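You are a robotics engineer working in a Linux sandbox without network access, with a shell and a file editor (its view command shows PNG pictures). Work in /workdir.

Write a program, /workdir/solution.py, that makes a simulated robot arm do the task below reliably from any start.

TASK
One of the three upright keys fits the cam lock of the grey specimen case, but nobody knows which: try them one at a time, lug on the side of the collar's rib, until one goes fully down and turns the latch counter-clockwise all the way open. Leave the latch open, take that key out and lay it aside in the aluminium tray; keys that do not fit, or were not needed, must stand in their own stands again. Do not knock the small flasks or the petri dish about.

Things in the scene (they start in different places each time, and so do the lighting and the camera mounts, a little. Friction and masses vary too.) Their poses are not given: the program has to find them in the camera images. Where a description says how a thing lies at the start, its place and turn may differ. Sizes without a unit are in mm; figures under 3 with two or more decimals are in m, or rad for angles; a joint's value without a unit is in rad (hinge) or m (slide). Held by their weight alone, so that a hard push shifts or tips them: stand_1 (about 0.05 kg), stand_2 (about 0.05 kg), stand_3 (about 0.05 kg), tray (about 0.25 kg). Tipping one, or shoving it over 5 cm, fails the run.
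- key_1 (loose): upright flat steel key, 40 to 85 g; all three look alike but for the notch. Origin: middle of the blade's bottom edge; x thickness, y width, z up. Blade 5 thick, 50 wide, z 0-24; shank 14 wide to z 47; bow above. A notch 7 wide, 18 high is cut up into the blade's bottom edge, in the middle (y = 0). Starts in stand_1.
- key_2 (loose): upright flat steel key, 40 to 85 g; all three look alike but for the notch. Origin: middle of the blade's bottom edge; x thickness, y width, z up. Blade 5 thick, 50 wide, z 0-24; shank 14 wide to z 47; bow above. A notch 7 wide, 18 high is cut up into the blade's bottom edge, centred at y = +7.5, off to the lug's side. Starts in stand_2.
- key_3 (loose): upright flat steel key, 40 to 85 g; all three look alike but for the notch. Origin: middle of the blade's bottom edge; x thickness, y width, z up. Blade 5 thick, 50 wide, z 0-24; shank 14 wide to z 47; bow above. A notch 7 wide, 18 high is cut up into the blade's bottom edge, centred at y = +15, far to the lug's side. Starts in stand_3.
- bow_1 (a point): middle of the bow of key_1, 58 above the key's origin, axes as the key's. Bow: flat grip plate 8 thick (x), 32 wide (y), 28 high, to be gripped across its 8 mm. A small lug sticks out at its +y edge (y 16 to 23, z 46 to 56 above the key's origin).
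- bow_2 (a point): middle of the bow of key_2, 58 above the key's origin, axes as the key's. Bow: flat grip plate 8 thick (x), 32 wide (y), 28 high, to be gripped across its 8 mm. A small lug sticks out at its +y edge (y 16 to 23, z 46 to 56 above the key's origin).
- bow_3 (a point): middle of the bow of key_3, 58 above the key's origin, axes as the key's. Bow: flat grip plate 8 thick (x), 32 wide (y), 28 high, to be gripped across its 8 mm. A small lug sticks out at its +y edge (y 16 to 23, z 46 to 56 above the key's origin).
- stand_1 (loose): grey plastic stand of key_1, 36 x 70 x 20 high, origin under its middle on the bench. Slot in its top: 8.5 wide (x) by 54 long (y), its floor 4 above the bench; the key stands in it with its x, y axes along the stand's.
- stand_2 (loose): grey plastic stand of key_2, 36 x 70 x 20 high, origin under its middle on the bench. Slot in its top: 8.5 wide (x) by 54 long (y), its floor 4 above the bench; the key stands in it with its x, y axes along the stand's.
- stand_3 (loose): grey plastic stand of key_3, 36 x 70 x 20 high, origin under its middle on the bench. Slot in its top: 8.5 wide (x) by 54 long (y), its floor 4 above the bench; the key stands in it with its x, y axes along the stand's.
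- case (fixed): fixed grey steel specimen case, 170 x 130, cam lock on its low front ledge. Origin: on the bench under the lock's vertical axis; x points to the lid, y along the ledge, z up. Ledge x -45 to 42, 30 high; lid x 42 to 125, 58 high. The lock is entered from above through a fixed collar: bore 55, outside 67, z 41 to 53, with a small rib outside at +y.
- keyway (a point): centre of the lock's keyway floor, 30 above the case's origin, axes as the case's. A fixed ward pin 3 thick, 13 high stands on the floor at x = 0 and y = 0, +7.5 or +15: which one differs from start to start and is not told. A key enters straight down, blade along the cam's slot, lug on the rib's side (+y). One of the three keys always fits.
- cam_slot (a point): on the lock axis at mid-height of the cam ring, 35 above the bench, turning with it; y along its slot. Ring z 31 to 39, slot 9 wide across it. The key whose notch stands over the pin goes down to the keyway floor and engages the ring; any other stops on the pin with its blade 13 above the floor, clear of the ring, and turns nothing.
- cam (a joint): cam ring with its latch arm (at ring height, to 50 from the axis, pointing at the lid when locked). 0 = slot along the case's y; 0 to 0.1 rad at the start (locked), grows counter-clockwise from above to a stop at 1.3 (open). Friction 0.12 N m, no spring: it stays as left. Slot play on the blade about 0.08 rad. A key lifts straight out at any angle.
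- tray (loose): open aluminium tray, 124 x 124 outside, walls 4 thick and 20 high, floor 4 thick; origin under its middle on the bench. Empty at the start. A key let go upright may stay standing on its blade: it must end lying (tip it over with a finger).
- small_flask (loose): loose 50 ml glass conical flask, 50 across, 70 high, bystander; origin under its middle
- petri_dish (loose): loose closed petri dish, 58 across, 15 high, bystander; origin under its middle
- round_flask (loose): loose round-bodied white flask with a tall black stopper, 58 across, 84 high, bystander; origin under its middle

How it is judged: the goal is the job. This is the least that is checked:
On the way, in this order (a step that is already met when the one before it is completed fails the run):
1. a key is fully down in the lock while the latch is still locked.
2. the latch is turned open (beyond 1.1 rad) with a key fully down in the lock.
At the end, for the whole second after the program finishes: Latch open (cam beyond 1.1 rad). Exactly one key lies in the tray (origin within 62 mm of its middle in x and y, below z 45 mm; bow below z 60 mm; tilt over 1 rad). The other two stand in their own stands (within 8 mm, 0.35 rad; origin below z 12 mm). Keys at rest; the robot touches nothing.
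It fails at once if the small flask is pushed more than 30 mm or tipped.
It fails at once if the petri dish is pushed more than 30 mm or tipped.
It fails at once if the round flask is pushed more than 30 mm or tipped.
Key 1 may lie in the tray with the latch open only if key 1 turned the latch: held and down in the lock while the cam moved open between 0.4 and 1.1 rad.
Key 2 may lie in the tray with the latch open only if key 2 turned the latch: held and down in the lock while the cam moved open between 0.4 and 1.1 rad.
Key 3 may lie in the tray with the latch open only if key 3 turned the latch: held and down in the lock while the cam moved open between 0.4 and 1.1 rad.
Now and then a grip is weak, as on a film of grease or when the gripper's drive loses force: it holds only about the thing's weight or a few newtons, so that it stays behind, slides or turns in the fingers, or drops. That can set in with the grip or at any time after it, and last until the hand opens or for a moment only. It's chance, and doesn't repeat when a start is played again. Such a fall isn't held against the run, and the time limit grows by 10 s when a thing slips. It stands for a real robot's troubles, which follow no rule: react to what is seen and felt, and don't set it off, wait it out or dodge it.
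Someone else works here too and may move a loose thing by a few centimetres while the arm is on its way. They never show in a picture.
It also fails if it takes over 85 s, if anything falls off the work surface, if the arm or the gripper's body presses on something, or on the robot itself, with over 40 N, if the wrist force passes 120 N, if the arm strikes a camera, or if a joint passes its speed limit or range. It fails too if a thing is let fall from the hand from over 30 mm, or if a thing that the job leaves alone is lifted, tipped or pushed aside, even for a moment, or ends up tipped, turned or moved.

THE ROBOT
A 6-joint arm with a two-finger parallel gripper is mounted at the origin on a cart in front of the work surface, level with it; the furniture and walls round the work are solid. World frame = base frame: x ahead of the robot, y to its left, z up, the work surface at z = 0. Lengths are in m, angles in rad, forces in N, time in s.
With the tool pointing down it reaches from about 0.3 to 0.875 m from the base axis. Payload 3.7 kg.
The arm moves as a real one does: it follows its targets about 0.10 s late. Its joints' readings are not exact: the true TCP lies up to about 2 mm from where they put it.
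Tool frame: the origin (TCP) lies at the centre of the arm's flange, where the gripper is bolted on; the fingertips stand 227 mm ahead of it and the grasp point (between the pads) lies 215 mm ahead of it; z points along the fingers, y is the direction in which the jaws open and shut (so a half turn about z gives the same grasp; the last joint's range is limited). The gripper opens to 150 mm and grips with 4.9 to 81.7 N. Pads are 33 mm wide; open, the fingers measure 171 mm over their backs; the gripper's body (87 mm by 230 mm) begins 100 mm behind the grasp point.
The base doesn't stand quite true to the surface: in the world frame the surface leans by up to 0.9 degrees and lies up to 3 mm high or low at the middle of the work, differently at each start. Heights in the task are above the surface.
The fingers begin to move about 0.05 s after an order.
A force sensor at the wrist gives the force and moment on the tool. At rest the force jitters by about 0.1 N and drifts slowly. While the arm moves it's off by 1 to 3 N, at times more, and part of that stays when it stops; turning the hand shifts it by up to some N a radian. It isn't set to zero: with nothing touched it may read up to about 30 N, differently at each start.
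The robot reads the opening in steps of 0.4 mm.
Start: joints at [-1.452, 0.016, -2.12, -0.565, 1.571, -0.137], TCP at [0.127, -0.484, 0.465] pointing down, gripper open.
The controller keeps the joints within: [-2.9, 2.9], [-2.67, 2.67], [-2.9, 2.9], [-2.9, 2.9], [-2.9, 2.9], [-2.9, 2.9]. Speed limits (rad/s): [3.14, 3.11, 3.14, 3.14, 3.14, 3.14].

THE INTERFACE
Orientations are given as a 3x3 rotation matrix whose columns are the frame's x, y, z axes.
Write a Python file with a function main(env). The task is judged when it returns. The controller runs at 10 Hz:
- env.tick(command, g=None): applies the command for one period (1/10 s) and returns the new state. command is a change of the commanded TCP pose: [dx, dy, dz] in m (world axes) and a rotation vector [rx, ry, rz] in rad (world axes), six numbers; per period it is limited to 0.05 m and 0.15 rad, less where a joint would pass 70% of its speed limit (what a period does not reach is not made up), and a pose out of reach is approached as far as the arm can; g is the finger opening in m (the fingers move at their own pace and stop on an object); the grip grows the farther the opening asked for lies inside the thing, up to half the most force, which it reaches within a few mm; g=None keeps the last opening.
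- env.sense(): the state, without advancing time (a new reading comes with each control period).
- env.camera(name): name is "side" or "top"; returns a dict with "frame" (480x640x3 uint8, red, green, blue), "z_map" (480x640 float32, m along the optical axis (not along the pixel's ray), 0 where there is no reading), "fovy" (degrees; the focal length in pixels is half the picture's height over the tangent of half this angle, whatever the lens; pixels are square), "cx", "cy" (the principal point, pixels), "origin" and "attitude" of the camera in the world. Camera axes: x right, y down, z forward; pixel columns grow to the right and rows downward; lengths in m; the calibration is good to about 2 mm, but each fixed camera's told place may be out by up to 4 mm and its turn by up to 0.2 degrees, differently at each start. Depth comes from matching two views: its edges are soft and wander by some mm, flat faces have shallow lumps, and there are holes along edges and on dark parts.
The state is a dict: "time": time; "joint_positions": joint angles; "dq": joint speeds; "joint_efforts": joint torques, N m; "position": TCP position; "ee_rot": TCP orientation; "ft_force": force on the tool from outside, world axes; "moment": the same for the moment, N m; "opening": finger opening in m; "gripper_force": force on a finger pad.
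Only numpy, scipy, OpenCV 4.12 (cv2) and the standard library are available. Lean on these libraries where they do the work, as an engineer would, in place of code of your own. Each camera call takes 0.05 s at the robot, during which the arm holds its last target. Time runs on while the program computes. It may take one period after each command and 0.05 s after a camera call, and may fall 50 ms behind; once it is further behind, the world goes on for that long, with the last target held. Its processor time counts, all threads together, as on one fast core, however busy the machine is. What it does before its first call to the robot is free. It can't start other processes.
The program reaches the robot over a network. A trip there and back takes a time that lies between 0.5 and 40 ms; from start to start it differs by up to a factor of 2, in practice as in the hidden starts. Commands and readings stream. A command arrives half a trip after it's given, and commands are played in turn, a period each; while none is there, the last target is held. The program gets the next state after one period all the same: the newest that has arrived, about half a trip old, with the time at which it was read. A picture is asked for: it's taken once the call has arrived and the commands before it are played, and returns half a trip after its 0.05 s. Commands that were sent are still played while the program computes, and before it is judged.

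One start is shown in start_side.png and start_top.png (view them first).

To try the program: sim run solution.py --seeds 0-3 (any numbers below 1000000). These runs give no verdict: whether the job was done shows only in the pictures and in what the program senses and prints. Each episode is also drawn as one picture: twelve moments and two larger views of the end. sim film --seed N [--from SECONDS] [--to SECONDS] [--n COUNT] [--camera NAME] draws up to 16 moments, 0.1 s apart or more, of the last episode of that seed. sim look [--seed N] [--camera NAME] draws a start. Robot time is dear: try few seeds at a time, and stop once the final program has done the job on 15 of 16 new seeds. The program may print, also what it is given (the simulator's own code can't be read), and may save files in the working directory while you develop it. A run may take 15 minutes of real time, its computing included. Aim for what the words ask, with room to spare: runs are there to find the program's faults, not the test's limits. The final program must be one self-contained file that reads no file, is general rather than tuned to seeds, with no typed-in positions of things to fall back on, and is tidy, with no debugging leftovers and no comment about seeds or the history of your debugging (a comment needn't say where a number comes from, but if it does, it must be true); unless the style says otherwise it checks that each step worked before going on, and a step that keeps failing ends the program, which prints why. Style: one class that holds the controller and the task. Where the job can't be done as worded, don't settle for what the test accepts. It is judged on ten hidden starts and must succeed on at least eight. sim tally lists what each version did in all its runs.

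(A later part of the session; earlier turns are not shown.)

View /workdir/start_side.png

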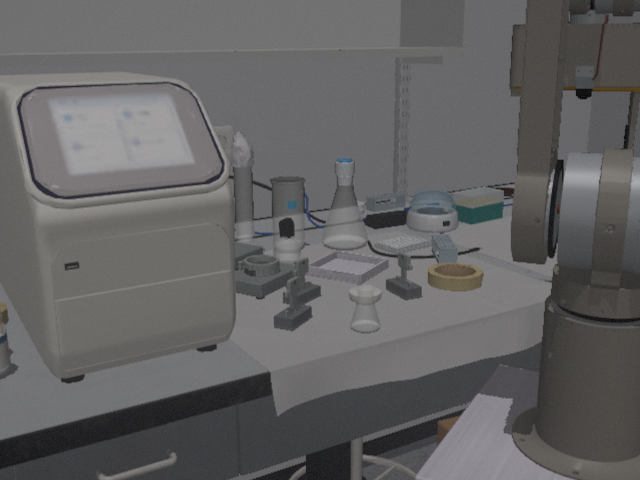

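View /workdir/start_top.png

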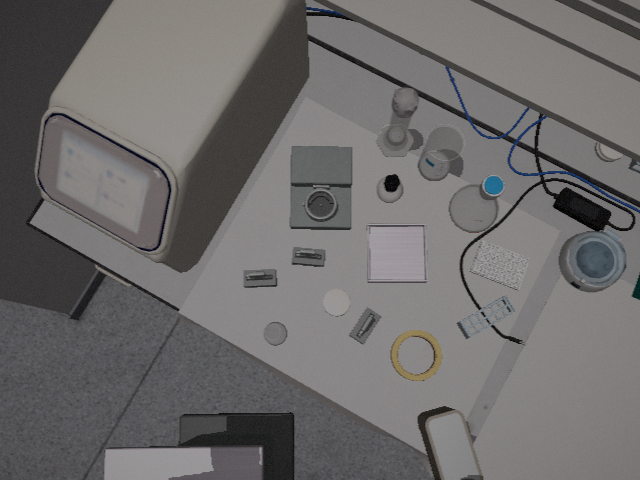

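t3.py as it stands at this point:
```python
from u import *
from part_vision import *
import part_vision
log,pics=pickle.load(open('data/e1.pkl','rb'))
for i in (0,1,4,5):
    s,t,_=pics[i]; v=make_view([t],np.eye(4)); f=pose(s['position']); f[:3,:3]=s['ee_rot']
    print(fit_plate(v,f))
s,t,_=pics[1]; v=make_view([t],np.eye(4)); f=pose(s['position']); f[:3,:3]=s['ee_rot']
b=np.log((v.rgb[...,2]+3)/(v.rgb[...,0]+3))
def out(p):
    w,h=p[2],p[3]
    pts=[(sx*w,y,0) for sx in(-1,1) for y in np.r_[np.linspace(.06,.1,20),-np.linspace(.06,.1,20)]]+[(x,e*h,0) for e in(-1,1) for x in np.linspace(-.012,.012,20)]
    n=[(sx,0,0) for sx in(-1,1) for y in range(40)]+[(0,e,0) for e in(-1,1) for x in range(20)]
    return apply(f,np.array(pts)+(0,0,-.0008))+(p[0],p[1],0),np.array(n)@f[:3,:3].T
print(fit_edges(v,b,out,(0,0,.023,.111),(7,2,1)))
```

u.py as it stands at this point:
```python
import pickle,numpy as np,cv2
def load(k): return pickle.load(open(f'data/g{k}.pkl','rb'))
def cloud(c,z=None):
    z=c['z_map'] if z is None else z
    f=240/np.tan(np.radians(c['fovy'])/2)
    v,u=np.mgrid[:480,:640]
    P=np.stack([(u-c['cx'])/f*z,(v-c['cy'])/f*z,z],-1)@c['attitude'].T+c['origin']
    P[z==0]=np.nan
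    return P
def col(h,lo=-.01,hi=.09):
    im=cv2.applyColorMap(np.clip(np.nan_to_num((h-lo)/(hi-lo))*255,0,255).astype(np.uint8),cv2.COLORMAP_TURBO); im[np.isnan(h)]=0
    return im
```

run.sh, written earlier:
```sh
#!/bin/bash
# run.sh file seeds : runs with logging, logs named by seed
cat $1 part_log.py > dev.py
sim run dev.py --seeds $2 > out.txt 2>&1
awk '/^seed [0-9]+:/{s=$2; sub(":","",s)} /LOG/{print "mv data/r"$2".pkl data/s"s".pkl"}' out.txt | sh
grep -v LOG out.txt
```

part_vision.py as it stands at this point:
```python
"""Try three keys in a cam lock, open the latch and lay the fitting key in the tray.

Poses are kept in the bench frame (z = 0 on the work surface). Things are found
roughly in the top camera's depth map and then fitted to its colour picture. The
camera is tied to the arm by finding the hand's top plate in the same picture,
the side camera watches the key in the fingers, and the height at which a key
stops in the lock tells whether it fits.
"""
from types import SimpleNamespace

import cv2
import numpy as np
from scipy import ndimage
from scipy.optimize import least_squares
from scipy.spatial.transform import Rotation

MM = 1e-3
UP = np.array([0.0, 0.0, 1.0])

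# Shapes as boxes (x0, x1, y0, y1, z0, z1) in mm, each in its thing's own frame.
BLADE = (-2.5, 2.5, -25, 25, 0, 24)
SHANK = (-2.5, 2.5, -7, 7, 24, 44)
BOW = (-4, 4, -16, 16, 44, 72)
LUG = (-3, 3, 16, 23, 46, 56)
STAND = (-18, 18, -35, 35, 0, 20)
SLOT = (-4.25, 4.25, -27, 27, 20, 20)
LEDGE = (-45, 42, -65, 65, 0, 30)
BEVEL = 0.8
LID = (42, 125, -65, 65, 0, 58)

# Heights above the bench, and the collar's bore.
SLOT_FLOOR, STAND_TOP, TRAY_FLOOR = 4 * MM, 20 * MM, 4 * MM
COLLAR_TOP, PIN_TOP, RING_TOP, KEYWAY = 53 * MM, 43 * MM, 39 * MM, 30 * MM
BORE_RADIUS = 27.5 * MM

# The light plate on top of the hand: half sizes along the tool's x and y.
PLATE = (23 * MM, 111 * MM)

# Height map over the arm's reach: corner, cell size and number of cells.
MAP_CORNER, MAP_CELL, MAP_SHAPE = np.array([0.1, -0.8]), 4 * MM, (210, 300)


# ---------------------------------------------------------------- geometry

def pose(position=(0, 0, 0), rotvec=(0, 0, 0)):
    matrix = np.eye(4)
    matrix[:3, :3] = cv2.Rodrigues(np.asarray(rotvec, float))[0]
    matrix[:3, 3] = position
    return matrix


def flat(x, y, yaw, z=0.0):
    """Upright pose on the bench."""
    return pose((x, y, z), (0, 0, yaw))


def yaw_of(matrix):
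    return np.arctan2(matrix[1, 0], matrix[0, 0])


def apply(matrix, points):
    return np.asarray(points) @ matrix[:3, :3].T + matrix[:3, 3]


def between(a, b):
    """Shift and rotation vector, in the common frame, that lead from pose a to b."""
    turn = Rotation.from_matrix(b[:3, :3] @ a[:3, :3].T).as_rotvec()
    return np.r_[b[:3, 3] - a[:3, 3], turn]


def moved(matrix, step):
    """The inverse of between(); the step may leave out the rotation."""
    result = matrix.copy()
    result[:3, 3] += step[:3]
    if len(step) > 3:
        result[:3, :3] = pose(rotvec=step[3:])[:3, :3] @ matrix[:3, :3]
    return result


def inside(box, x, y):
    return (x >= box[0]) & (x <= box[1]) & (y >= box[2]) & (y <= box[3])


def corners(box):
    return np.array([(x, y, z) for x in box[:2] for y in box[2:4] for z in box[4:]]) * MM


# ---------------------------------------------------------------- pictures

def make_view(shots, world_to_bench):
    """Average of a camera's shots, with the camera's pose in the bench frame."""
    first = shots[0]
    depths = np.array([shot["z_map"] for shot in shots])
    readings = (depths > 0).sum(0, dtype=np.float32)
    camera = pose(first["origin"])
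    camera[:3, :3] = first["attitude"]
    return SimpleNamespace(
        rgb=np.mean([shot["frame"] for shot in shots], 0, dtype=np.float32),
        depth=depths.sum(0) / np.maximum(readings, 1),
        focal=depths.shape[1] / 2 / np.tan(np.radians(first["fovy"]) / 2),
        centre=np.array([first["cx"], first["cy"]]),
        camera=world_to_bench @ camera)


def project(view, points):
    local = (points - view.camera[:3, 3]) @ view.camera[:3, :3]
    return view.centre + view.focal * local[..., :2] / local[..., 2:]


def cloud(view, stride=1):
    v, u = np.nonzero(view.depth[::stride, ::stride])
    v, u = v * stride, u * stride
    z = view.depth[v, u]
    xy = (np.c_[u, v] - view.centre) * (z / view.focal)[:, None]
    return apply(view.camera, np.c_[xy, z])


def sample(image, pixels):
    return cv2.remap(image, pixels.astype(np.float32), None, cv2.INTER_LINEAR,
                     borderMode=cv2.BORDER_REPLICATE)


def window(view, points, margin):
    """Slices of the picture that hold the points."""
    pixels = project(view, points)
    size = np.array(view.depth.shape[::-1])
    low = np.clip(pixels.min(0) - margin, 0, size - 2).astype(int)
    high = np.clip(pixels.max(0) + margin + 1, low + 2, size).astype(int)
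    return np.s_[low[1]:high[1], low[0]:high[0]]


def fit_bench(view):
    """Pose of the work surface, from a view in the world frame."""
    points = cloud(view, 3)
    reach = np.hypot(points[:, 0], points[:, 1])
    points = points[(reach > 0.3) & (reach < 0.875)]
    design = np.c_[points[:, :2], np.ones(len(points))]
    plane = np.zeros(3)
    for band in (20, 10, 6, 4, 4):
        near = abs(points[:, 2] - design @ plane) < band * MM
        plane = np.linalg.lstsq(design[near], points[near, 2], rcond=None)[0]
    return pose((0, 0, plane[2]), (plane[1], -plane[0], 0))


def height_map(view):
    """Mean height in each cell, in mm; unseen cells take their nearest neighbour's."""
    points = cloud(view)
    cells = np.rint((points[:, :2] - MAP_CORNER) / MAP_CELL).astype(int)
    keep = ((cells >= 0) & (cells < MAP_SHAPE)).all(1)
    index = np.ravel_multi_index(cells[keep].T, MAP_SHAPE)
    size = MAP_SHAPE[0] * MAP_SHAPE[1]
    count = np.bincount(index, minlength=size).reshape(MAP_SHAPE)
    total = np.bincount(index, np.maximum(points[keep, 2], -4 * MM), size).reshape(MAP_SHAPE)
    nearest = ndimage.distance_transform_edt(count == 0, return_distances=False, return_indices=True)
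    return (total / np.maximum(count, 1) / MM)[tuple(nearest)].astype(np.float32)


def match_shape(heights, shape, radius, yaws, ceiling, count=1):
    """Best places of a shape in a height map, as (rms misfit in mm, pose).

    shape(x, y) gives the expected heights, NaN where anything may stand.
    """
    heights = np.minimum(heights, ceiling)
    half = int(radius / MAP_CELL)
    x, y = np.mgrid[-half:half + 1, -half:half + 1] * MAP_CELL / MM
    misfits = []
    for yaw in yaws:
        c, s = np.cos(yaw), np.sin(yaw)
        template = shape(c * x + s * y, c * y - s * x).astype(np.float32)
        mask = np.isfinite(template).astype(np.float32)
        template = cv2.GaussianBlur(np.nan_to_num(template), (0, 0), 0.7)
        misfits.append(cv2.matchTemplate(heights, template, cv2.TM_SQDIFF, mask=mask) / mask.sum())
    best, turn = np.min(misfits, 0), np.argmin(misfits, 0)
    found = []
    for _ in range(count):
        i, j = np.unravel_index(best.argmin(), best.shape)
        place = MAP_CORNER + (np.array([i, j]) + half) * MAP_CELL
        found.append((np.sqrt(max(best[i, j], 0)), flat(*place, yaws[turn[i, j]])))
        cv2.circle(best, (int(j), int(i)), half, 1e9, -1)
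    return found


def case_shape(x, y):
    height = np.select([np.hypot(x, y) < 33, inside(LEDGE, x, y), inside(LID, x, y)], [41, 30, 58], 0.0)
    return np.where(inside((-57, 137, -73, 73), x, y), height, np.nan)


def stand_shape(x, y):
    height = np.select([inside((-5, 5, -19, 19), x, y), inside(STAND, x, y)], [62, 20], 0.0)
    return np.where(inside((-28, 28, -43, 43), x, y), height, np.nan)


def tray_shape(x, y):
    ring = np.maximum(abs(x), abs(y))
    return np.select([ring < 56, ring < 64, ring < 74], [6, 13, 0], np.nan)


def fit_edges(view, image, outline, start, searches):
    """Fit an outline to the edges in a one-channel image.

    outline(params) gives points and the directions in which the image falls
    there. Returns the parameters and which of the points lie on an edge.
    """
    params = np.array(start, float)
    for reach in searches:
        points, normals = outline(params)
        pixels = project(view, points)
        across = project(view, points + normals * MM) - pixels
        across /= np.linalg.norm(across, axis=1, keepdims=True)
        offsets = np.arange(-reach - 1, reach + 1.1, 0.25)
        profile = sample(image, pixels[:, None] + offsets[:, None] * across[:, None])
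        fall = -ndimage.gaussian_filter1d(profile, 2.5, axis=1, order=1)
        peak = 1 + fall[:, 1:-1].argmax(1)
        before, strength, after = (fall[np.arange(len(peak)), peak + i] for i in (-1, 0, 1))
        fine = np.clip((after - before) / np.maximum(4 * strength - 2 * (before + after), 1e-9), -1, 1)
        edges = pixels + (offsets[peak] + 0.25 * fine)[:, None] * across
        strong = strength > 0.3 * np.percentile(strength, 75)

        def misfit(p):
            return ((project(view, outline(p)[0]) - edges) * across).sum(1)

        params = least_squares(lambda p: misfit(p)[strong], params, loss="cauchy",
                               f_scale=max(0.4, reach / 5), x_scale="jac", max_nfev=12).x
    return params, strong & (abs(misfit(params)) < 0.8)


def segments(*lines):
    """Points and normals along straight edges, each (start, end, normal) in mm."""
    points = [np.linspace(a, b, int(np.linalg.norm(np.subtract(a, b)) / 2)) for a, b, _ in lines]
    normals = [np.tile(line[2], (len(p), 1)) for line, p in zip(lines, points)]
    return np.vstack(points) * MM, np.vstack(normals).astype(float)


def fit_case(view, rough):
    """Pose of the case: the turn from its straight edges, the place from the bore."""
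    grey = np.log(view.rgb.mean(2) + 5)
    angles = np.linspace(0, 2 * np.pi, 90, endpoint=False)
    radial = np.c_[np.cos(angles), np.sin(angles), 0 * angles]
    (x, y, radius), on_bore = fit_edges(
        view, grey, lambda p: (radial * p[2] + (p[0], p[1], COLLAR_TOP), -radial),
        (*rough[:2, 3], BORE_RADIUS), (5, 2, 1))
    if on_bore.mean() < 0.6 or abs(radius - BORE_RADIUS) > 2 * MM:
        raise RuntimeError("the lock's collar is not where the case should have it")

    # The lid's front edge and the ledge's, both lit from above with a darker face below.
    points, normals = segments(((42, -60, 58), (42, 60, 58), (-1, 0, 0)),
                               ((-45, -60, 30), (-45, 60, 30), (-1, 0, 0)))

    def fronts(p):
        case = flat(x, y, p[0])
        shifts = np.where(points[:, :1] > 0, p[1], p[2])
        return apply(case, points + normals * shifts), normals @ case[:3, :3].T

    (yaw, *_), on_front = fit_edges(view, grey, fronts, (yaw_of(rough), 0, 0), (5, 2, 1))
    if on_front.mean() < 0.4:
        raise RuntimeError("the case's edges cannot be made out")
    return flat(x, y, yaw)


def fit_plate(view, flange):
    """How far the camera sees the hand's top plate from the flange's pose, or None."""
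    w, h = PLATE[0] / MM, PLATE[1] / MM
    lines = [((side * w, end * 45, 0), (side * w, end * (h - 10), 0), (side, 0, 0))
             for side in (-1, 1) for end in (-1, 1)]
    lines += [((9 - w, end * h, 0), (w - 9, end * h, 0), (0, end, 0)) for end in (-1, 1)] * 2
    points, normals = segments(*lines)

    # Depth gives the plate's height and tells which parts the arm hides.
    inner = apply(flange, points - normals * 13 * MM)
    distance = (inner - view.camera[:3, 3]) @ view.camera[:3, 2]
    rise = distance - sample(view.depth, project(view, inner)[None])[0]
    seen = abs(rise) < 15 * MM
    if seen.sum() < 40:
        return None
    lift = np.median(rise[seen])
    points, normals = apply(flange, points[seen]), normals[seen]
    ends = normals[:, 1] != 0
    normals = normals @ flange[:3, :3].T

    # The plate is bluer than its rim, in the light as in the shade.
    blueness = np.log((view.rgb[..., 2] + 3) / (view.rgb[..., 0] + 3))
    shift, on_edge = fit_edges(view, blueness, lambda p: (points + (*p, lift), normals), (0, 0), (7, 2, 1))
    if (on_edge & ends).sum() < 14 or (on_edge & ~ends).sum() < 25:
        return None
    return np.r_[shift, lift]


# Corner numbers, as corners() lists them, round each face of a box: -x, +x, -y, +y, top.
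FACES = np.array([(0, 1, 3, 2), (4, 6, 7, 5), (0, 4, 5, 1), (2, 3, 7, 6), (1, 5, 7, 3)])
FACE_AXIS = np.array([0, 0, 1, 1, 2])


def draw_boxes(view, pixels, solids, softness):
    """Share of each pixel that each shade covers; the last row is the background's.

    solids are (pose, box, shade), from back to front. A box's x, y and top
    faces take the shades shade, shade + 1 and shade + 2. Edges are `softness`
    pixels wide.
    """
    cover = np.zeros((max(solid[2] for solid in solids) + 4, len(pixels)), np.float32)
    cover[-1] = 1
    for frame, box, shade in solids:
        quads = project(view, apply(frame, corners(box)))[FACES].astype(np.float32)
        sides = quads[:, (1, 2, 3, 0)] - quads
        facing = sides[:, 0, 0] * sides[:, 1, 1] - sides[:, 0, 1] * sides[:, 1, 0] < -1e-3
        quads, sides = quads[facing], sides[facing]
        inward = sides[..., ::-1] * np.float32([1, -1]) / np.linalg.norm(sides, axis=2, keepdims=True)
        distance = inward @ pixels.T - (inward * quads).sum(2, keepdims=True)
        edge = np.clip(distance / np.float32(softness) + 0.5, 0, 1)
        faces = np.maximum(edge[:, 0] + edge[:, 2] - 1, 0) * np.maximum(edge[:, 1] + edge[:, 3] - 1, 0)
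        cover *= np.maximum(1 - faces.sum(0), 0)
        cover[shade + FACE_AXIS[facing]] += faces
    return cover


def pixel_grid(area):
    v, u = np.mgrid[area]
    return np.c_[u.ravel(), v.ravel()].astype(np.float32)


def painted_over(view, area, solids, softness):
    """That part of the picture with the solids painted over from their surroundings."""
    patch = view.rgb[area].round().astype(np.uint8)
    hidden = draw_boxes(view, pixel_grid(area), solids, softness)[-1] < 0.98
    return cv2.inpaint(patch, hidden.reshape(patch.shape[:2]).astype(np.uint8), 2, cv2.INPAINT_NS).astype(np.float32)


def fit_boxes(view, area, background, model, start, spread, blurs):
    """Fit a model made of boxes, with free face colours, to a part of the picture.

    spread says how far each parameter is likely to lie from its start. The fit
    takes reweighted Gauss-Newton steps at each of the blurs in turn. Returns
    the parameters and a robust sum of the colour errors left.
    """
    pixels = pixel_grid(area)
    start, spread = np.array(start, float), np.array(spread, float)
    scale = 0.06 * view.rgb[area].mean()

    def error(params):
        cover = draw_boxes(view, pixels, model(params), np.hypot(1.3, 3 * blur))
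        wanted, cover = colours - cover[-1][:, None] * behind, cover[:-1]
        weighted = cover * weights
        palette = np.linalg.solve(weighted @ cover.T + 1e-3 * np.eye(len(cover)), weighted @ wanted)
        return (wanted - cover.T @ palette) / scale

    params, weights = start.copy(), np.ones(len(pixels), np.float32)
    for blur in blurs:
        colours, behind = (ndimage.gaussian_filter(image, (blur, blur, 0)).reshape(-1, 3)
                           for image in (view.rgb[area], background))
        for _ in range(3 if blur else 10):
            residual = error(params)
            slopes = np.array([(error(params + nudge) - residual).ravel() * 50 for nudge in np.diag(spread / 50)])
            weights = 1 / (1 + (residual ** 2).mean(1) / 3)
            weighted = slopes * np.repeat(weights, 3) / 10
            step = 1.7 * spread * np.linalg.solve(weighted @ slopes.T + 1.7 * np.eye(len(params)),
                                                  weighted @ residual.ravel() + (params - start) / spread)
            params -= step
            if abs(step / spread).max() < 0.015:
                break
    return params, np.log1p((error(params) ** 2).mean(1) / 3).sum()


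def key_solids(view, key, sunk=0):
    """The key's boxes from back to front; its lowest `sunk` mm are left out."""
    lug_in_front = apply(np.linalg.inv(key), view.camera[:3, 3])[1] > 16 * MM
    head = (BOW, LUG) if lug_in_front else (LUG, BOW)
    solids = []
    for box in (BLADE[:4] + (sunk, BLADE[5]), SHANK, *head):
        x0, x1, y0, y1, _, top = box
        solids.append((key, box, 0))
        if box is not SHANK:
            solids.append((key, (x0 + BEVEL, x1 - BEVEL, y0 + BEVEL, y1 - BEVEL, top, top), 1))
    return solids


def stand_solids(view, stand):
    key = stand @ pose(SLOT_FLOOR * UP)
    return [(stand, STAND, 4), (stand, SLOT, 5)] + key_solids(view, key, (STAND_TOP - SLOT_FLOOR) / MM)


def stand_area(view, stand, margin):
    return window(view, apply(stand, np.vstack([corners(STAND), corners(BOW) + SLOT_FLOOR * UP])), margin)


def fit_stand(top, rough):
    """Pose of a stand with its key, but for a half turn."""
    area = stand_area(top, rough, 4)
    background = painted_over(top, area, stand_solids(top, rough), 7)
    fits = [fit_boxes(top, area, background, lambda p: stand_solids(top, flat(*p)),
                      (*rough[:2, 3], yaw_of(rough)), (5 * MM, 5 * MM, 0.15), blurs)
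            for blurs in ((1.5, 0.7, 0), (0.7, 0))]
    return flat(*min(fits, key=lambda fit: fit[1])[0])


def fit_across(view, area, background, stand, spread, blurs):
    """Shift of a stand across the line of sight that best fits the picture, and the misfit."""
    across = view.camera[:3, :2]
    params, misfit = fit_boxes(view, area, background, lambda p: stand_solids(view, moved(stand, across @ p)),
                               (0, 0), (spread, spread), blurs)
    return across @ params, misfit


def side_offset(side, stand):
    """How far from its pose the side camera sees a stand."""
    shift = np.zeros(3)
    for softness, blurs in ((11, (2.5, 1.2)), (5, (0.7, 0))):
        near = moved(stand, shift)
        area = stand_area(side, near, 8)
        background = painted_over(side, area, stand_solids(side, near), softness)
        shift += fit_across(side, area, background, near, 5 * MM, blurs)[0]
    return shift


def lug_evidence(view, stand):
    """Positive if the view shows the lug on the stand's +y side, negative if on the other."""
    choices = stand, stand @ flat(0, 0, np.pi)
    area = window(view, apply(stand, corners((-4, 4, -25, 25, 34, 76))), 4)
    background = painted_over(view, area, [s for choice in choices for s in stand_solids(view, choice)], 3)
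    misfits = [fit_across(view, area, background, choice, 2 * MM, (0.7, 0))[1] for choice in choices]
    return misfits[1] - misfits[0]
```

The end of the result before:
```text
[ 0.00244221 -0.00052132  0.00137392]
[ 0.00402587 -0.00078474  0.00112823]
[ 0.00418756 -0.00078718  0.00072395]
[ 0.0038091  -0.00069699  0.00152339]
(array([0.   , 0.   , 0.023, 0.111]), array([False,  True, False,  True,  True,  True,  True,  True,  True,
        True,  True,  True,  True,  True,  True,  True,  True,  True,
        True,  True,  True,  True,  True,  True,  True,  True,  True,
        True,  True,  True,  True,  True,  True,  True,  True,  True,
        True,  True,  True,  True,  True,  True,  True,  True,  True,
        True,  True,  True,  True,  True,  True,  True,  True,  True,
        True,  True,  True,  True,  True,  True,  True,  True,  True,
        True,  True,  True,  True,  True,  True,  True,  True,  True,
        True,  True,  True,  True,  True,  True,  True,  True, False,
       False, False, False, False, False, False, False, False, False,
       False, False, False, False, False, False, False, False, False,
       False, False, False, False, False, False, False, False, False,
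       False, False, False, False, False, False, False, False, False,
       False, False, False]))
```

```bash
cd /workdir; python3 - <<'E'
s=open('part_vision.py').read()
a=s.index('        params = least_squares('); b=s.index('    return params, strong')
s=s[:a]+'''        # Solved for the change in thousandths, which suits lengths and angles alike.
        change = least_squares(lambda c: misfit(params + c * MM)[strong], 0 * params, f_scale=0.4,
                               loss="soft_l1" if reach > 2 else "cauchy", ftol=1e-4).x
        params = params + change * MM
'''+s[b:]
open('part_vision.py','w').write(s)
E
python3 t3.py | head -6
```

```text
[ 0.00244251 -0.00052163  0.00137392]
[ 0.00402782 -0.00078471  0.00112823]
[ 0.00418888 -0.00078794  0.00072395]
[ 0.00381042 -0.00069766  0.00152339]
(array([ 0.0040266 , -0.00082529,  0.02290327,  0.11075692]), array([False, False, False,  True,  True,  True,  True,  True,  True,
        True,  True,  True,  True,  True,  True,  True,  True,  True,
```

```bash
cd /workdir; sed -i 's/PLATE = (23 \* MM, 111 \* MM)/PLATE = (22.9 * MM, 110.8 * MM)/' part_vision.py; cat part_vision.py part_exp.py > exp.py; ./run.sh exp.py 0-2
```

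```text
seed 0: ran (37.6 s, 0.44 s of it while the program computed)
  peaks (forces smoothed over 0.04 s; joint_speed as a share of its limit): {'wrist_N': 8.66, 'joint_speed': 0.42}
  printed:
    settle [ 0.22  0.23 -0.56  1.46 -0.62 -0.16] [-0.38  0.32 -0.83  1.28  1.2  -0.05]
    plate [ 3.58 -0.77  0.78]
    plate [ 3.57 -0.75  1.01]
    settle [ 0.07  0.58 -0.23  0.32  0.64  0.64] [-0.59  0.02 -0.44  0.65  0.9  -0.47]
    plate [ 3.49 -0.8   0.47]
    open 0.00766 40.83048105239868
    plate [ 4.14 -1.19  0.82]
    plate [ 3.8  -0.91  2.08]
    plate [ 3.97 -1.    1.17]
    settle [ 0.11 -0.46  0.79 -0.84 -2.1  -0.46] [-0.7  -0.09 -1.17  1.05  1.85 -0.5 ]
    plate [ 3.52 -1.09  2.24]
    plate [ 4.04 -1.16  0.87]
    down None
       f [-0.21 -1.95 -0.47] [-0.63 -3.08 -0.11] dp [0.03 0.1  0.01] err [-0.13  0.7  -0.89]
    (0, 1, 0) [ 0.43  3.52 47.38]
       f [0.84 2.41 0.43] [0.96 3.28 0.55] dp [-0.04 -0.09  0.01] err [-0.42 -0.48 -0.72]
    (0, -1, 0) [ 0.17 -2.88 47.21]
       f [-2.53  1.27  0.3 ] [-3.55  2.06  0.48] dp [ 0.34 -0.15 -0.11] err [ 0.16 -0.15 -0.32]
    (1, 0, 0) [10.92  0.05 46.93]
       f [ 2.46  0.77 -0.48] [ 3.6   0.57 -0.63] dp [-0.33  0.17  0.11] err [-0.63 -0.05 -1.06]
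    (-1, 0, 0) [-10.58   0.3   47.45]
       f [-0.44  0.27  4.12] [-1.14  0.15  6.28] dp [ 0.27 -0.12 -0.12] err [-0.95  0.46 -1.88]
    down [ 0.76 -0.01 43.1 ]
    [0.33 0.06 0.74] [ 1.22 -0.   42.94]
    [ 0.35 -0.03  1.35] [ 1.42 -0.   42.9 ]
    [-0.43  0.31  2.58] [ 1.56  0.01 42.83]
    [ 0.2  -0.07  2.8 ] [ 1.77  0.01 42.77]
seed 1: ran (39.42 s, 0.41 s of it while the program computed)
  peaks (forces smoothed over 0.04 s; joint_speed as a share of its limit): {'wrist_N': 11.83, 'joint_speed': 0.42}
  printed:
    settle [ 0.17  0.36 -1.01  1.97 -0.26 -0.24] [-0.09  0.18  0.13  0.25 -0.41 -0.02]
    plate [-1.01  3.01 -2.01]
    plate [-1.07  2.95 -0.93]
    settle [-0.23  0.29  0.03  0.01 -0.    0.24] [ 0.03  0.04 -0.12  0.26  0.25  0.07]
    plate [-1.17  3.18 -2.61]
    open 0.00766 40.85078537464142
    plate [-0.8   2.85 -2.29]
    plate [-0.95  2.97 -1.99]
    plate [-0.84  2.88 -1.87]
    settle [ 0.13 -0.37  0.76 -0.65 -0.72  0.03] [-0.15 -0.13 -0.57  0.6   1.09 -0.5 ]
    plate [-0.79  3.12 -2.21]
    plate [-0.74  3.22 -2.55]
    down None
       f [ 0.96 -2.64 -0.73] [ 1.17 -4.07 -0.93] dp [-0.02  0.13  0.06] err [-0.07  1.02 -0.8 ]
    (0, 1, 0) [ 0.02  3.34 47.23]
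       f [-0.5   2.07  0.75] [-1.11  3.4   0.87] dp [ 0.03 -0.11 -0.05] err [ 0.04 -0.33 -0.28]
    (0, -1, 0) [-0.04 -3.16 46.83]
       f [-1.91 -0.33  0.52] [-3.   -0.15  0.5 ] dp [ 0.35  0.02 -0.11] err [ 0.32  0.27 -0.24]
    (1, 0, 0) [10.32 -0.25 46.84]
       f [ 1.37  1.88 -0.27] [ 2.35  2.65 -0.54] dp [-0.36 -0.02  0.08] err [-0.34 -0.05 -0.66]
    (-1, 0, 0) [-10.79   0.03  47.08]
       f [-0.7   0.39  5.01] [-0.91  0.33  7.1 ] dp [ 0.34 -0.17 -0.01] err [-0.83  0.54 -1.64]
    down [ 0.46 -0.4  30.15]
    [-0.29  0.15  1.43] [ 0.99 -0.68 30.14]
    [-0.31  0.23  2.59] [ 1.19 -0.8  30.14]
    [-0.64  0.57  4.07] [ 1.4  -0.9  30.13]
    [-1.12  0.63  5.44] [ 1.6  -1.   30.13]
seed 2: ran (37.43 s, 0.39 s of it while the program computed)
  peaks (forces smoothed over 0.04 s; joint_speed as a share of its limit): {'wrist_N': 9.82, 'joint_speed': 0.4}; upsets: ['tray was moved 19 mm at 2.1 s']
  printed:
    settle [ 0.23  0.34 -0.84  1.82 -0.6  -0.18] [-0.18  0.11 -0.09  0.18  0.26  0.  ]
    plate [ 4.08 -0.55 -0.18]
    plate [ 4.09 -0.59 -0.87]
    settle [-0.    0.43 -0.06  0.08  0.38  0.55] [-0.51  0.01 -0.3   0.47  0.76 -0.46]
    plate [ 4.14 -0.5  -1.07]
    open 0.00766 40.77455163002014
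    plate [ 4.63 -0.77 -0.18]
    plate [ 4.56 -0.46 -0.78]
    plate [ 4.35 -0.52  0.66]
    settle [ 0.13 -0.42  0.81 -0.96 -1.64 -0.36] [-0.52 -0.06 -0.91  0.86  1.4  -0.42]
    plate [ 4.76 -0.56 -0.16]
    plate [ 5.26 -0.45 -1.36]
    down None
       f [-0.38 -2.02  0.  ] [-0.65 -2.84  0.13] dp [ 0.03  0.08 -0.01] err [ 0.01  0.48 -0.46]
    (0, 1, 0) [ 0.19  3.07 46.97]
       f [0.91 2.13 0.25] [1.09 3.21 0.54] dp [-0.04 -0.12  0.  ] err [-0.45 -0.43 -0.76]
    (0, -1, 0) [ 0.23 -3.2  47.25]
       f [-1.92  0.15  0.58] [-3.09  0.89  0.94] dp [ 0.34 -0.15 -0.09] err [ 0.17 -0.01 -0.32]
    (1, 0, 0) [11.46 -0.05 46.91]
       f [ 2.28  0.4  -0.64] [ 3.28  0.36 -0.75] dp [-0.36  0.14  0.09] err [-0.58  0.05 -0.95]
    (-1, 0, 0) [-10.06   0.2   47.36]
       f [-1.03 -0.01  4.25] [-0.42  0.06  5.62] dp [ 0.31 -0.16 -0.11] err [-0.9   0.51 -1.72]
    down [ 0.68 -0.09 42.33]
    [-0.89  0.41  2.12] [ 1.16 -0.13 42.12]
    [-1.61  0.62  3.46] [ 1.27 -0.14 42.05]
    [-0.48  0.16  3.76] [ 1.55 -0.16 42.05]
    [-1.3   0.55  4.95] [ 1.67 -0.18 41.97]
seed 0 drawn, picture: /workdir/pics/film_18_0.png
seed 1 drawn, picture: /workdir/pics/film_18_1.png
seed 2 drawn, picture: /workdir/pics/film_18_2.png
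3 run
```

```bash
cd /workdir; cat > t4.py <<'E'
from u import *
from part_vision import *
rows=[]
for k in range(3):
    ticks,pics,N=pickle.load(open(f'data/s{k}.pkl','rb')); r=[]
    for n,c,s in [p for p in pics if p[0]=='side'][2:]:
        v=make_view([c],np.eye(4)); p=project(v,s['position']+s['ee_rot'][:,2]*.23).astype(int)
        r.append(cv2.resize(np.clip(v.rgb[p[1]-45:p[1]+40,p[0]-27:p[0]+27,::-1]*1.6,0,255).astype(np.uint8),None,fx=6,fy=6,interpolation=cv2.INTER_NEAREST))
    rows.append(np.hstack(r))
cv2.imwrite('pics/z.png',np.vstack(rows))
E
python3 t4.py
```

View /workdir/pics/z.png

View /workdir/pics/film_18_1.png

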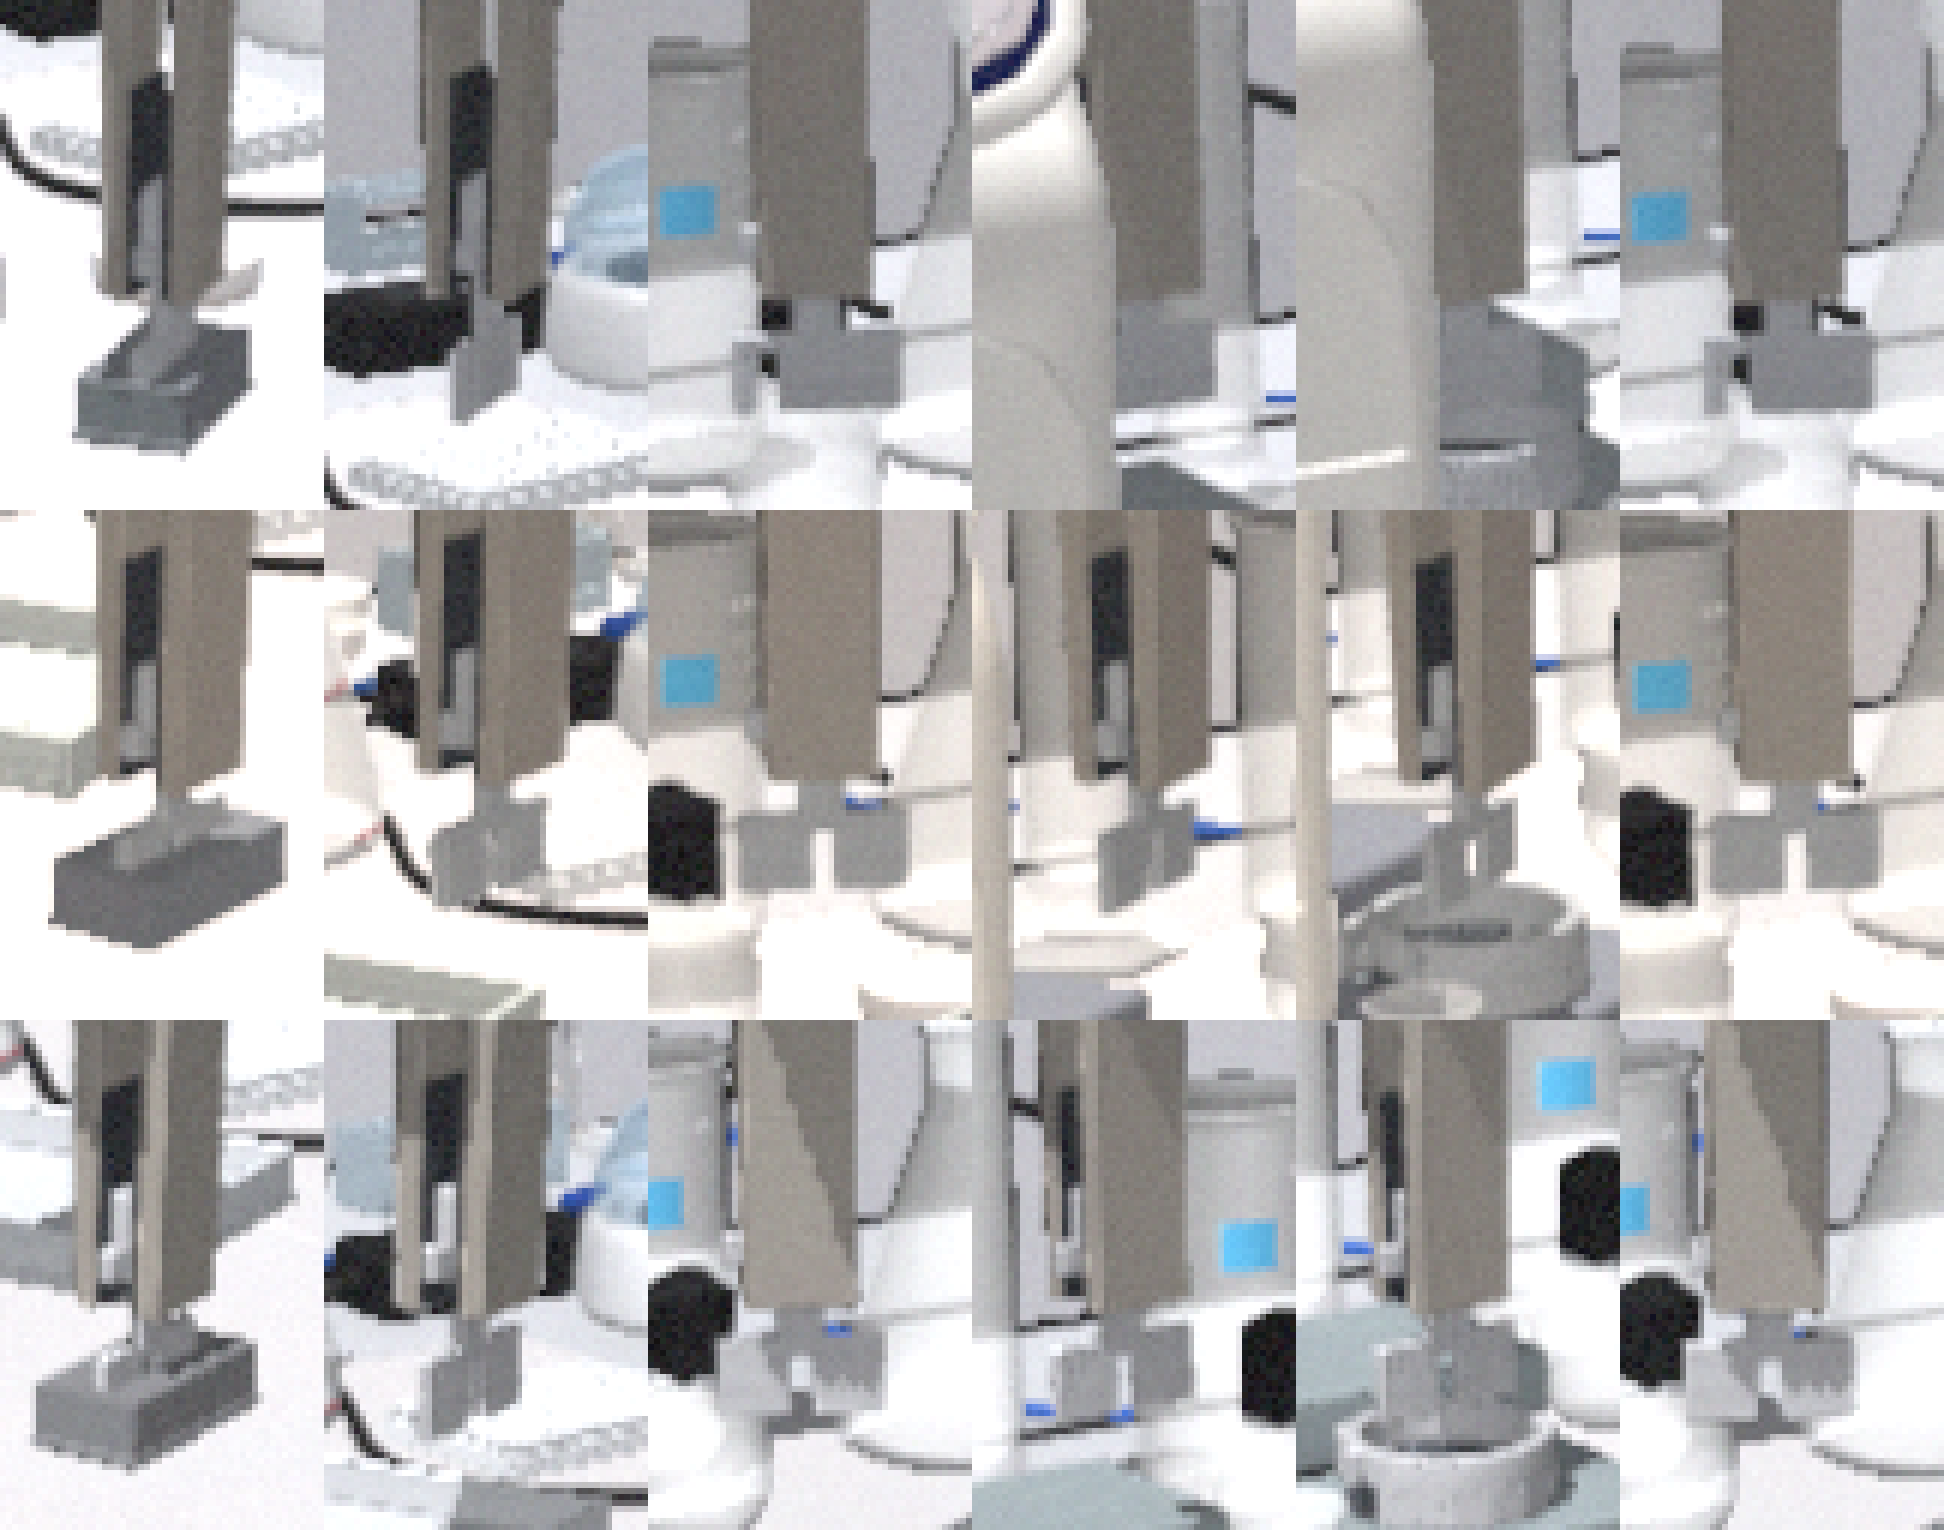

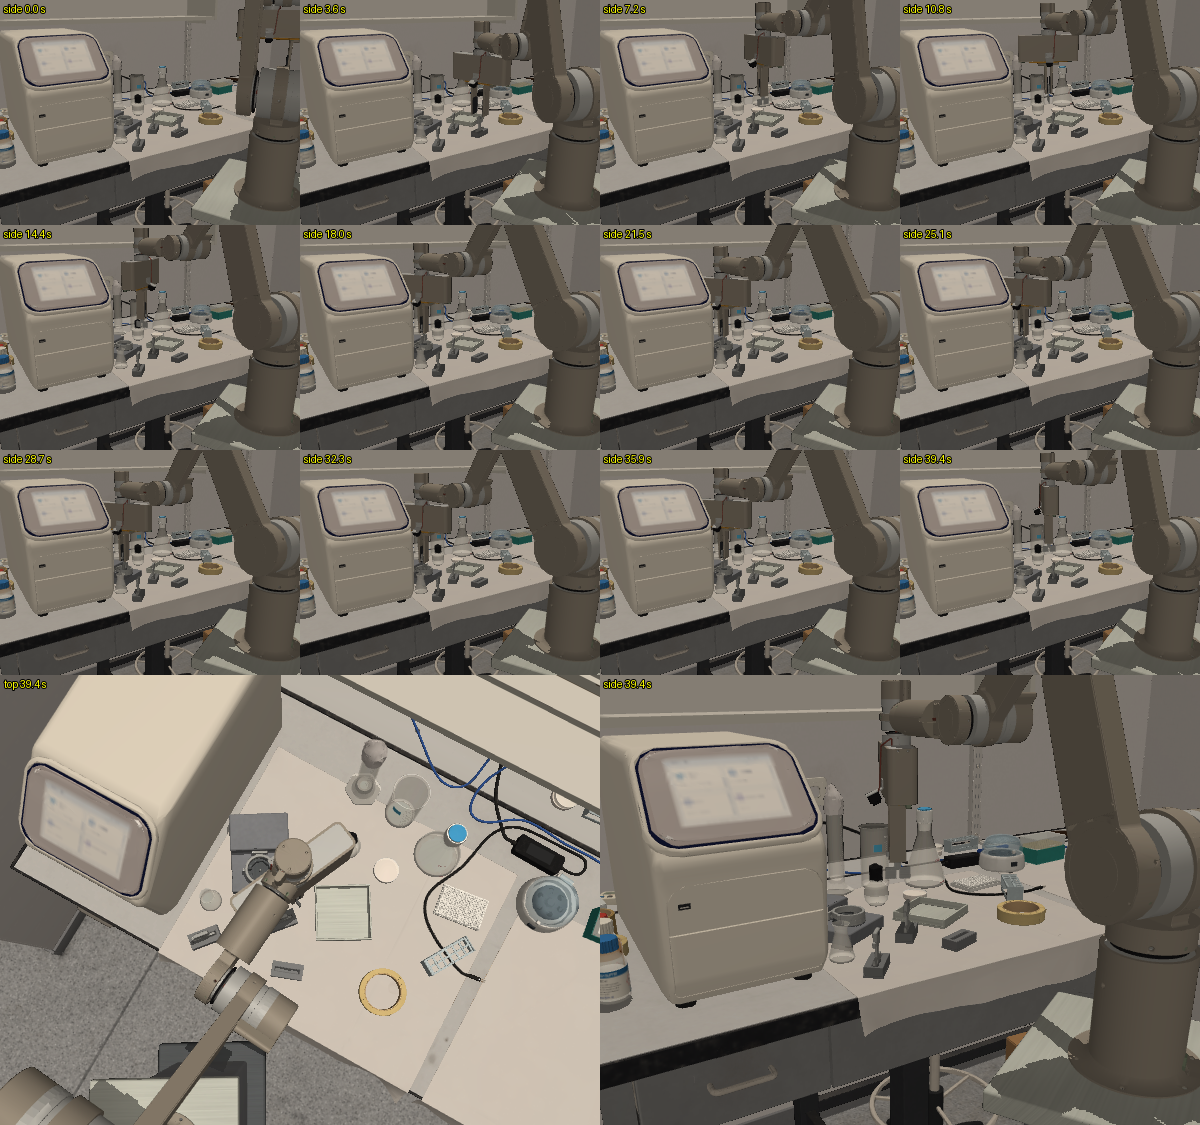

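```bash
cd /workdir; cat >> part_vision.py <<'E'


def held_solids(side, hand, key):
    """The fingers and the key between them, from back to front."""
    far = hand if apply(np.linalg.inv(hand), side.camera[:3, 3])[0] < 0 else hand @ flat(0, 0, np.pi)
    return [(far, FINGER, 4), *key_solids(side, hand @ key), (far @ flat(0, 0, np.pi), FINGER, 4)]


def held_area(side, hand):
    return window(side, apply(hand, corners((0, 0, -60, 60, -95, 20))), 0)


def fit_held_key(side, empty, hand, expected):
    """Pose of the key in the hand; `empty` is the side view without the hand."""
    area = held_area(side, hand)
    background = empty.rgb[area]

    def key_at(y, z, tilt):
        return pose((0, y, z), (tilt, 0, 0))

    def model(p):
        return held_solids(side, moved(hand, side.camera[:3, :2] @ p[3:]), key_at(*p[:3]))

    def fit(start, blurs):
        return fit_boxes(side, area, background, model, start, (4 * MM, 4 * MM, 0.1, 2 * MM, 2 * MM), blurs)

    best = fit((*expected[1:3, 3], np.arcsin(expected[2, 1]), 0, 0), (1.5, 0.7, 0))
    return best
E
sed -i 's/^BEVEL = 0.8/FINGER = (4, 14, -15, 15, -12, 45)\nBEVEL = 0.8/' part_vision.py
cat > t5.py <<'E'
from u import *
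from part_vision import *
import part_vision as pv,time
np.set_printoptions(precision=2,suppress=True,linewidth=200)
H2F=np.array([[0,-1,0,0],[-1,0,0,0],[0,0,-1,.215],[0,0,0,1.]])
def feats(rgb):
    g=np.log(rgb.mean(2)+5); return np.clip(np.dstack([cv2.Sobel(g,-1,1,0),cv2.Sobel(g,-1,0,1)]),-1,1)
for k in range(3):
    ticks,pics,N=pickle.load(open(f'data/s{k}.pkl','rb')); Bi=np.linalg.inv(N['bench'])
    S=[p for p in pics if p[0]=='side']; ref=make_view([p[1] for p in S[:2]],Bi)
    top=make_view([p[1] for p in pics[:3]],Bi); H=height_map(top)
    sts=[fit_stand(top,s) for _,s in match_shape(H,stand_shape,.052,np.arange(18)*np.pi/18-1.5,80,3)]
    tray=match_shape(H,tray_shape,.104,np.arange(12)*np.pi/24,25)[0][1]
    off=np.median([side_offset(ref,s) for s in sts],0); ref.camera[:3,3]-=off
    d=np.array([(4,-1,.8),(-.9,3,-2),(4.5,-.5,-.2)][k])*1e-3
    for n,c,s in S[2:]:
        v=make_view([c],Bi); v.camera[:3,3]-=off
        sc=[]
        for T,box in [(x,STAND) for x in sts]+[(tray,(-62,62,-62,62,0,20))]:
            A=window(ref,apply(T,corners(box)),2); B=window(ref,apply(T,corners(box)),6)
            m=cv2.matchTemplate(feats(v.rgb)[B],feats(ref.rgb)[A],cv2.TM_CCORR_NORMED); sc.append(m[4,4])
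        f=pose(s['position']); f[:3,:3]=s['ee_rot']; hand=moved(Bi@f@np.linalg.inv(H2F),d)
        t=time.process_time(); p,c=fit_held_key(v,ref,hand,pose((0,0,-.05)))
        print(k,'%.2f'%yaw_of(hand),p*1e3,'%.0f'%c,'%.2f'%(time.process_time()-t),np.array(sc))
        if abs(yaw_of(hand)+.95)<.1 or hand[2,3]>.15 and k==2:
            area=held_area(v,hand)
            def model(p):
                pv.FINGER=(4,4+p[5]*1e3,-p[6]*1e3,p[6]*1e3,-12,45)
                return held_solids(v,moved(hand,v.camera[:3,:2]@p[3:5]),pose((0,p[0],p[1]),(p[2],0,0)))
            print('      ',fit_boxes(v,area,ref.rgb[area],model,(*p,.01,.015),(.004,.004,.1,.002,.002,.003,.003),(.7,0))[0]*1e3); pv.FINGER=FINGER
E
export OMP_NUM_THREADS=1 OPENBLAS_NUM_THREADS=1; python3 t5.py
```

```text
0 0.09 [ -0.03 -47.71  45.46   0.2    0.77] 944 0.10 [0.73 0.99 0.99 0.88]
0 0.09 [ -0.87 -47.6   26.76   0.08   1.16] 1095 0.07 [0.77 0.99 0.99 0.9 ]
0 -0.95 [  0.46 -47.69  19.78   0.75   2.31] 766 0.21 [0.87 0.8  0.99 0.73]
       [ -0.26 -47.24  19.52   0.     2.76   7.02  16.3 ]
0 -0.44 [  1.07 -48.93  22.07   0.36   1.37] 1554 0.15 [0.86 0.64 0.99 0.84]
0 -0.44 [ -3.3  -49.95 -25.73   0.31   1.87] 1620 0.14 [0.87 0.61 0.99 0.86]
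0 -0.95 [  0.39 -47.62  20.29   0.67   2.35] 756 0.13 [0.87 0.8  0.99 0.72]
       [ -0.22 -46.46  10.91   0.12   3.5    4.46  16.43]
1 -0.18 [  3.18 -52.54 151.88  -0.52   1.35] 1847 0.12 [0.77 0.93 0.99 0.69]
1 -0.18 [  0.41 -49.    73.1   -0.92   1.41] 1643 0.09 [0.68 0.99 0.99 0.88]
1 -0.95 [ -1.45 -48.08  10.53  -0.97   2.46] 683 0.09 [0.77 0.68 0.99 0.8 ]
       [ -1.16 -48.18  -6.9   -0.58   2.32  10.39  16.24]
1 0.07 [ -1.7  -47.82  16.99  -0.25   2.28] 918 0.09 [0.77 0.99 0.74 0.88]
1 0.07 [  2.58 -49.09  96.41  -0.35   1.95] 1839 0.09 [0.77 0.99 0.75 0.89]
1 -0.95 [ -1.63 -48.36  11.41  -1.2    2.43] 666 0.10 [0.77 0.69 0.99 0.8 ]
       [ -0.81 -48.02  -6.81  -0.38   2.66   9.09  16.26]
2 -0.14 [ -1.17 -48.59  29.26  -0.33   1.78] 2043 0.14 [0.82 0.99 0.99 0.17]
2 -0.14 [ -0.4  -47.63  11.89  -0.09   1.65] 2852 0.09 [0.79 0.99 0.99 0.25]
       [ -2.2  -48.12  15.45  -0.98   1.6   11.39  15.63]
2 -0.95 [  0.54 -46.3   17.54   0.24   3.15] 1125 0.12 [0.79 0.99 0.99 0.3 ]
       [ -0.27 -46.07  19.7   -0.47   3.34   7.89  16.74]
2 -0.40 [  0.1  -48.27  22.81  -0.51   1.86] 1187 0.14 [0.79 0.99 0.99 0.21]
       [ -0.94 -48.4   33.49  -1.05   1.75  11.36  15.38]
2 -0.40 [ -1.37 -48.83   9.31  -0.39   2.65] 1659 0.14 [0.8  0.99 0.99 0.2 ]
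2 -0.95 [  0.95 -47.45  33.93   0.45   2.55] 1238 0.15 [0.79 0.99 0.99 0.3 ]
       [  0.06 -47.58  23.09  -0.38   2.55  11.19  16.44]
```

```bash
cd /workdir; python3 - <<'E'
s=open('t5.py').read()
s=s.replace("if abs(yaw_of(hand)+.95)<.1 or hand[2,3]>.15 and k==2:","if hand[2,3]>.15:")
s=s.replace("pv.FINGER=(4,4+p[5]*1e3,-p[6]*1e3,p[6]*1e3,-12,45)","pv.FINGER=(4,4+p[5]*1e3,-p[6]*1e3,p[6]*1e3,p[1]*1e3,45)").replace("pose((0,p[0],p[1]),","pose((0,p[0],-.05),").replace("(*p,.01,.015)","(p[0],-.013,*p[2:],.012,.016)").replace(",np.array(sc))",")")
open('t5.py','w').write(s)
E
sed -i 's/^FINGER = .*/FINGER = (4, 16, -16.3, 16.3, -13.5, 45)/' part_vision.py; export OMP_NUM_THREADS=1 OPENBLAS_NUM_THREADS=1; python3 t5.py
```

```text
0 0.09 [  4.76 -47.25  28.43   2.01  -1.42] 988 0.14
0 0.09 [  5.66 -48.21  14.63   2.28  -1.11] 1154 0.14
       [ -0.54 -14.1   30.83   0.19  -1.01   9.41  17.03]
0 -0.95 [ -0.69 -50.1   19.56  -0.47   0.06] 744 0.13
       [ -0.6  -12.75  19.16  -0.33   0.15  13.39  16.  ]
0 -0.44 [ -0.45 -51.43 -12.66  -0.89  -0.66] 1597 0.20
       [  4.63 -15.48  48.29   3.44  -0.25   1.99  15.88]
0 -0.44 [ -5.25 -52.38  10.89  -1.6    0.14] 1626 0.17
0 -0.95 [ -0.81 -49.82  10.68  -0.51   0.26] 728 0.20
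       [ -1.01 -12.92   4.35  -0.64   0.07  13.82  16.21]
1 -0.18 [  1.12 -54.9  151.69  -2.61  -0.1 ] 1965 0.20
1 -0.18 [ -0.51 -51.22  70.81  -1.58  -0.52] 1739 0.18
       [  1.31 -13.07  72.19  -0.58   0.26   9.76  16.54]
1 -0.95 [ -1.25 -50.1   -8.39  -0.67   0.47] 650 0.11
       [ -1.31 -13.07  -7.07  -0.76   0.67  12.79  16.15]
1 0.07 [ -5.11 -50.59  19.9   -2.12   0.54] 987 0.08
       [ -1.81 -13.96  17.72  -0.38   0.23  10.22  15.47]
1 0.07 [  5.4  -50.66  96.49   0.99  -1.32] 2000 0.14
1 -0.95 [ -1.14 -50.24 -10.02  -0.68   0.52] 631 0.11
       [ -1.03 -12.93  -4.23  -0.63   0.76  13.09  15.99]
2 -0.14 [ -3.64 -52.26  22.1   -1.44  -0.45] 1973 0.17
2 -0.14 [ -2.   -50.07  15.49  -0.84  -0.33] 2813 0.17
       [ -2.2  -13.58  15.6   -0.95  -0.17  11.43  15.61]
2 -0.95 [ -0.31 -48.47  19.68  -0.55   1.03] 1083 0.16
       [ -0.49 -14.58  16.28  -0.68  -0.34  12.37  16.4 ]
2 -0.40 [ -0.06 -49.76  33.49  -0.7    0.31] 1201 0.17
       [ -0.88 -13.84  34.45  -1.06   0.16  11.34  15.37]
2 -0.40 [ -2.62 -50.5   20.01  -1.83   0.65] 1679 0.12
2 -0.95 [ -0.04 -49.42  22.91  -0.5    0.79] 1170 0.12
       [  0.08 -14.45  22.79  -0.39   0.22  11.26  16.44]
```

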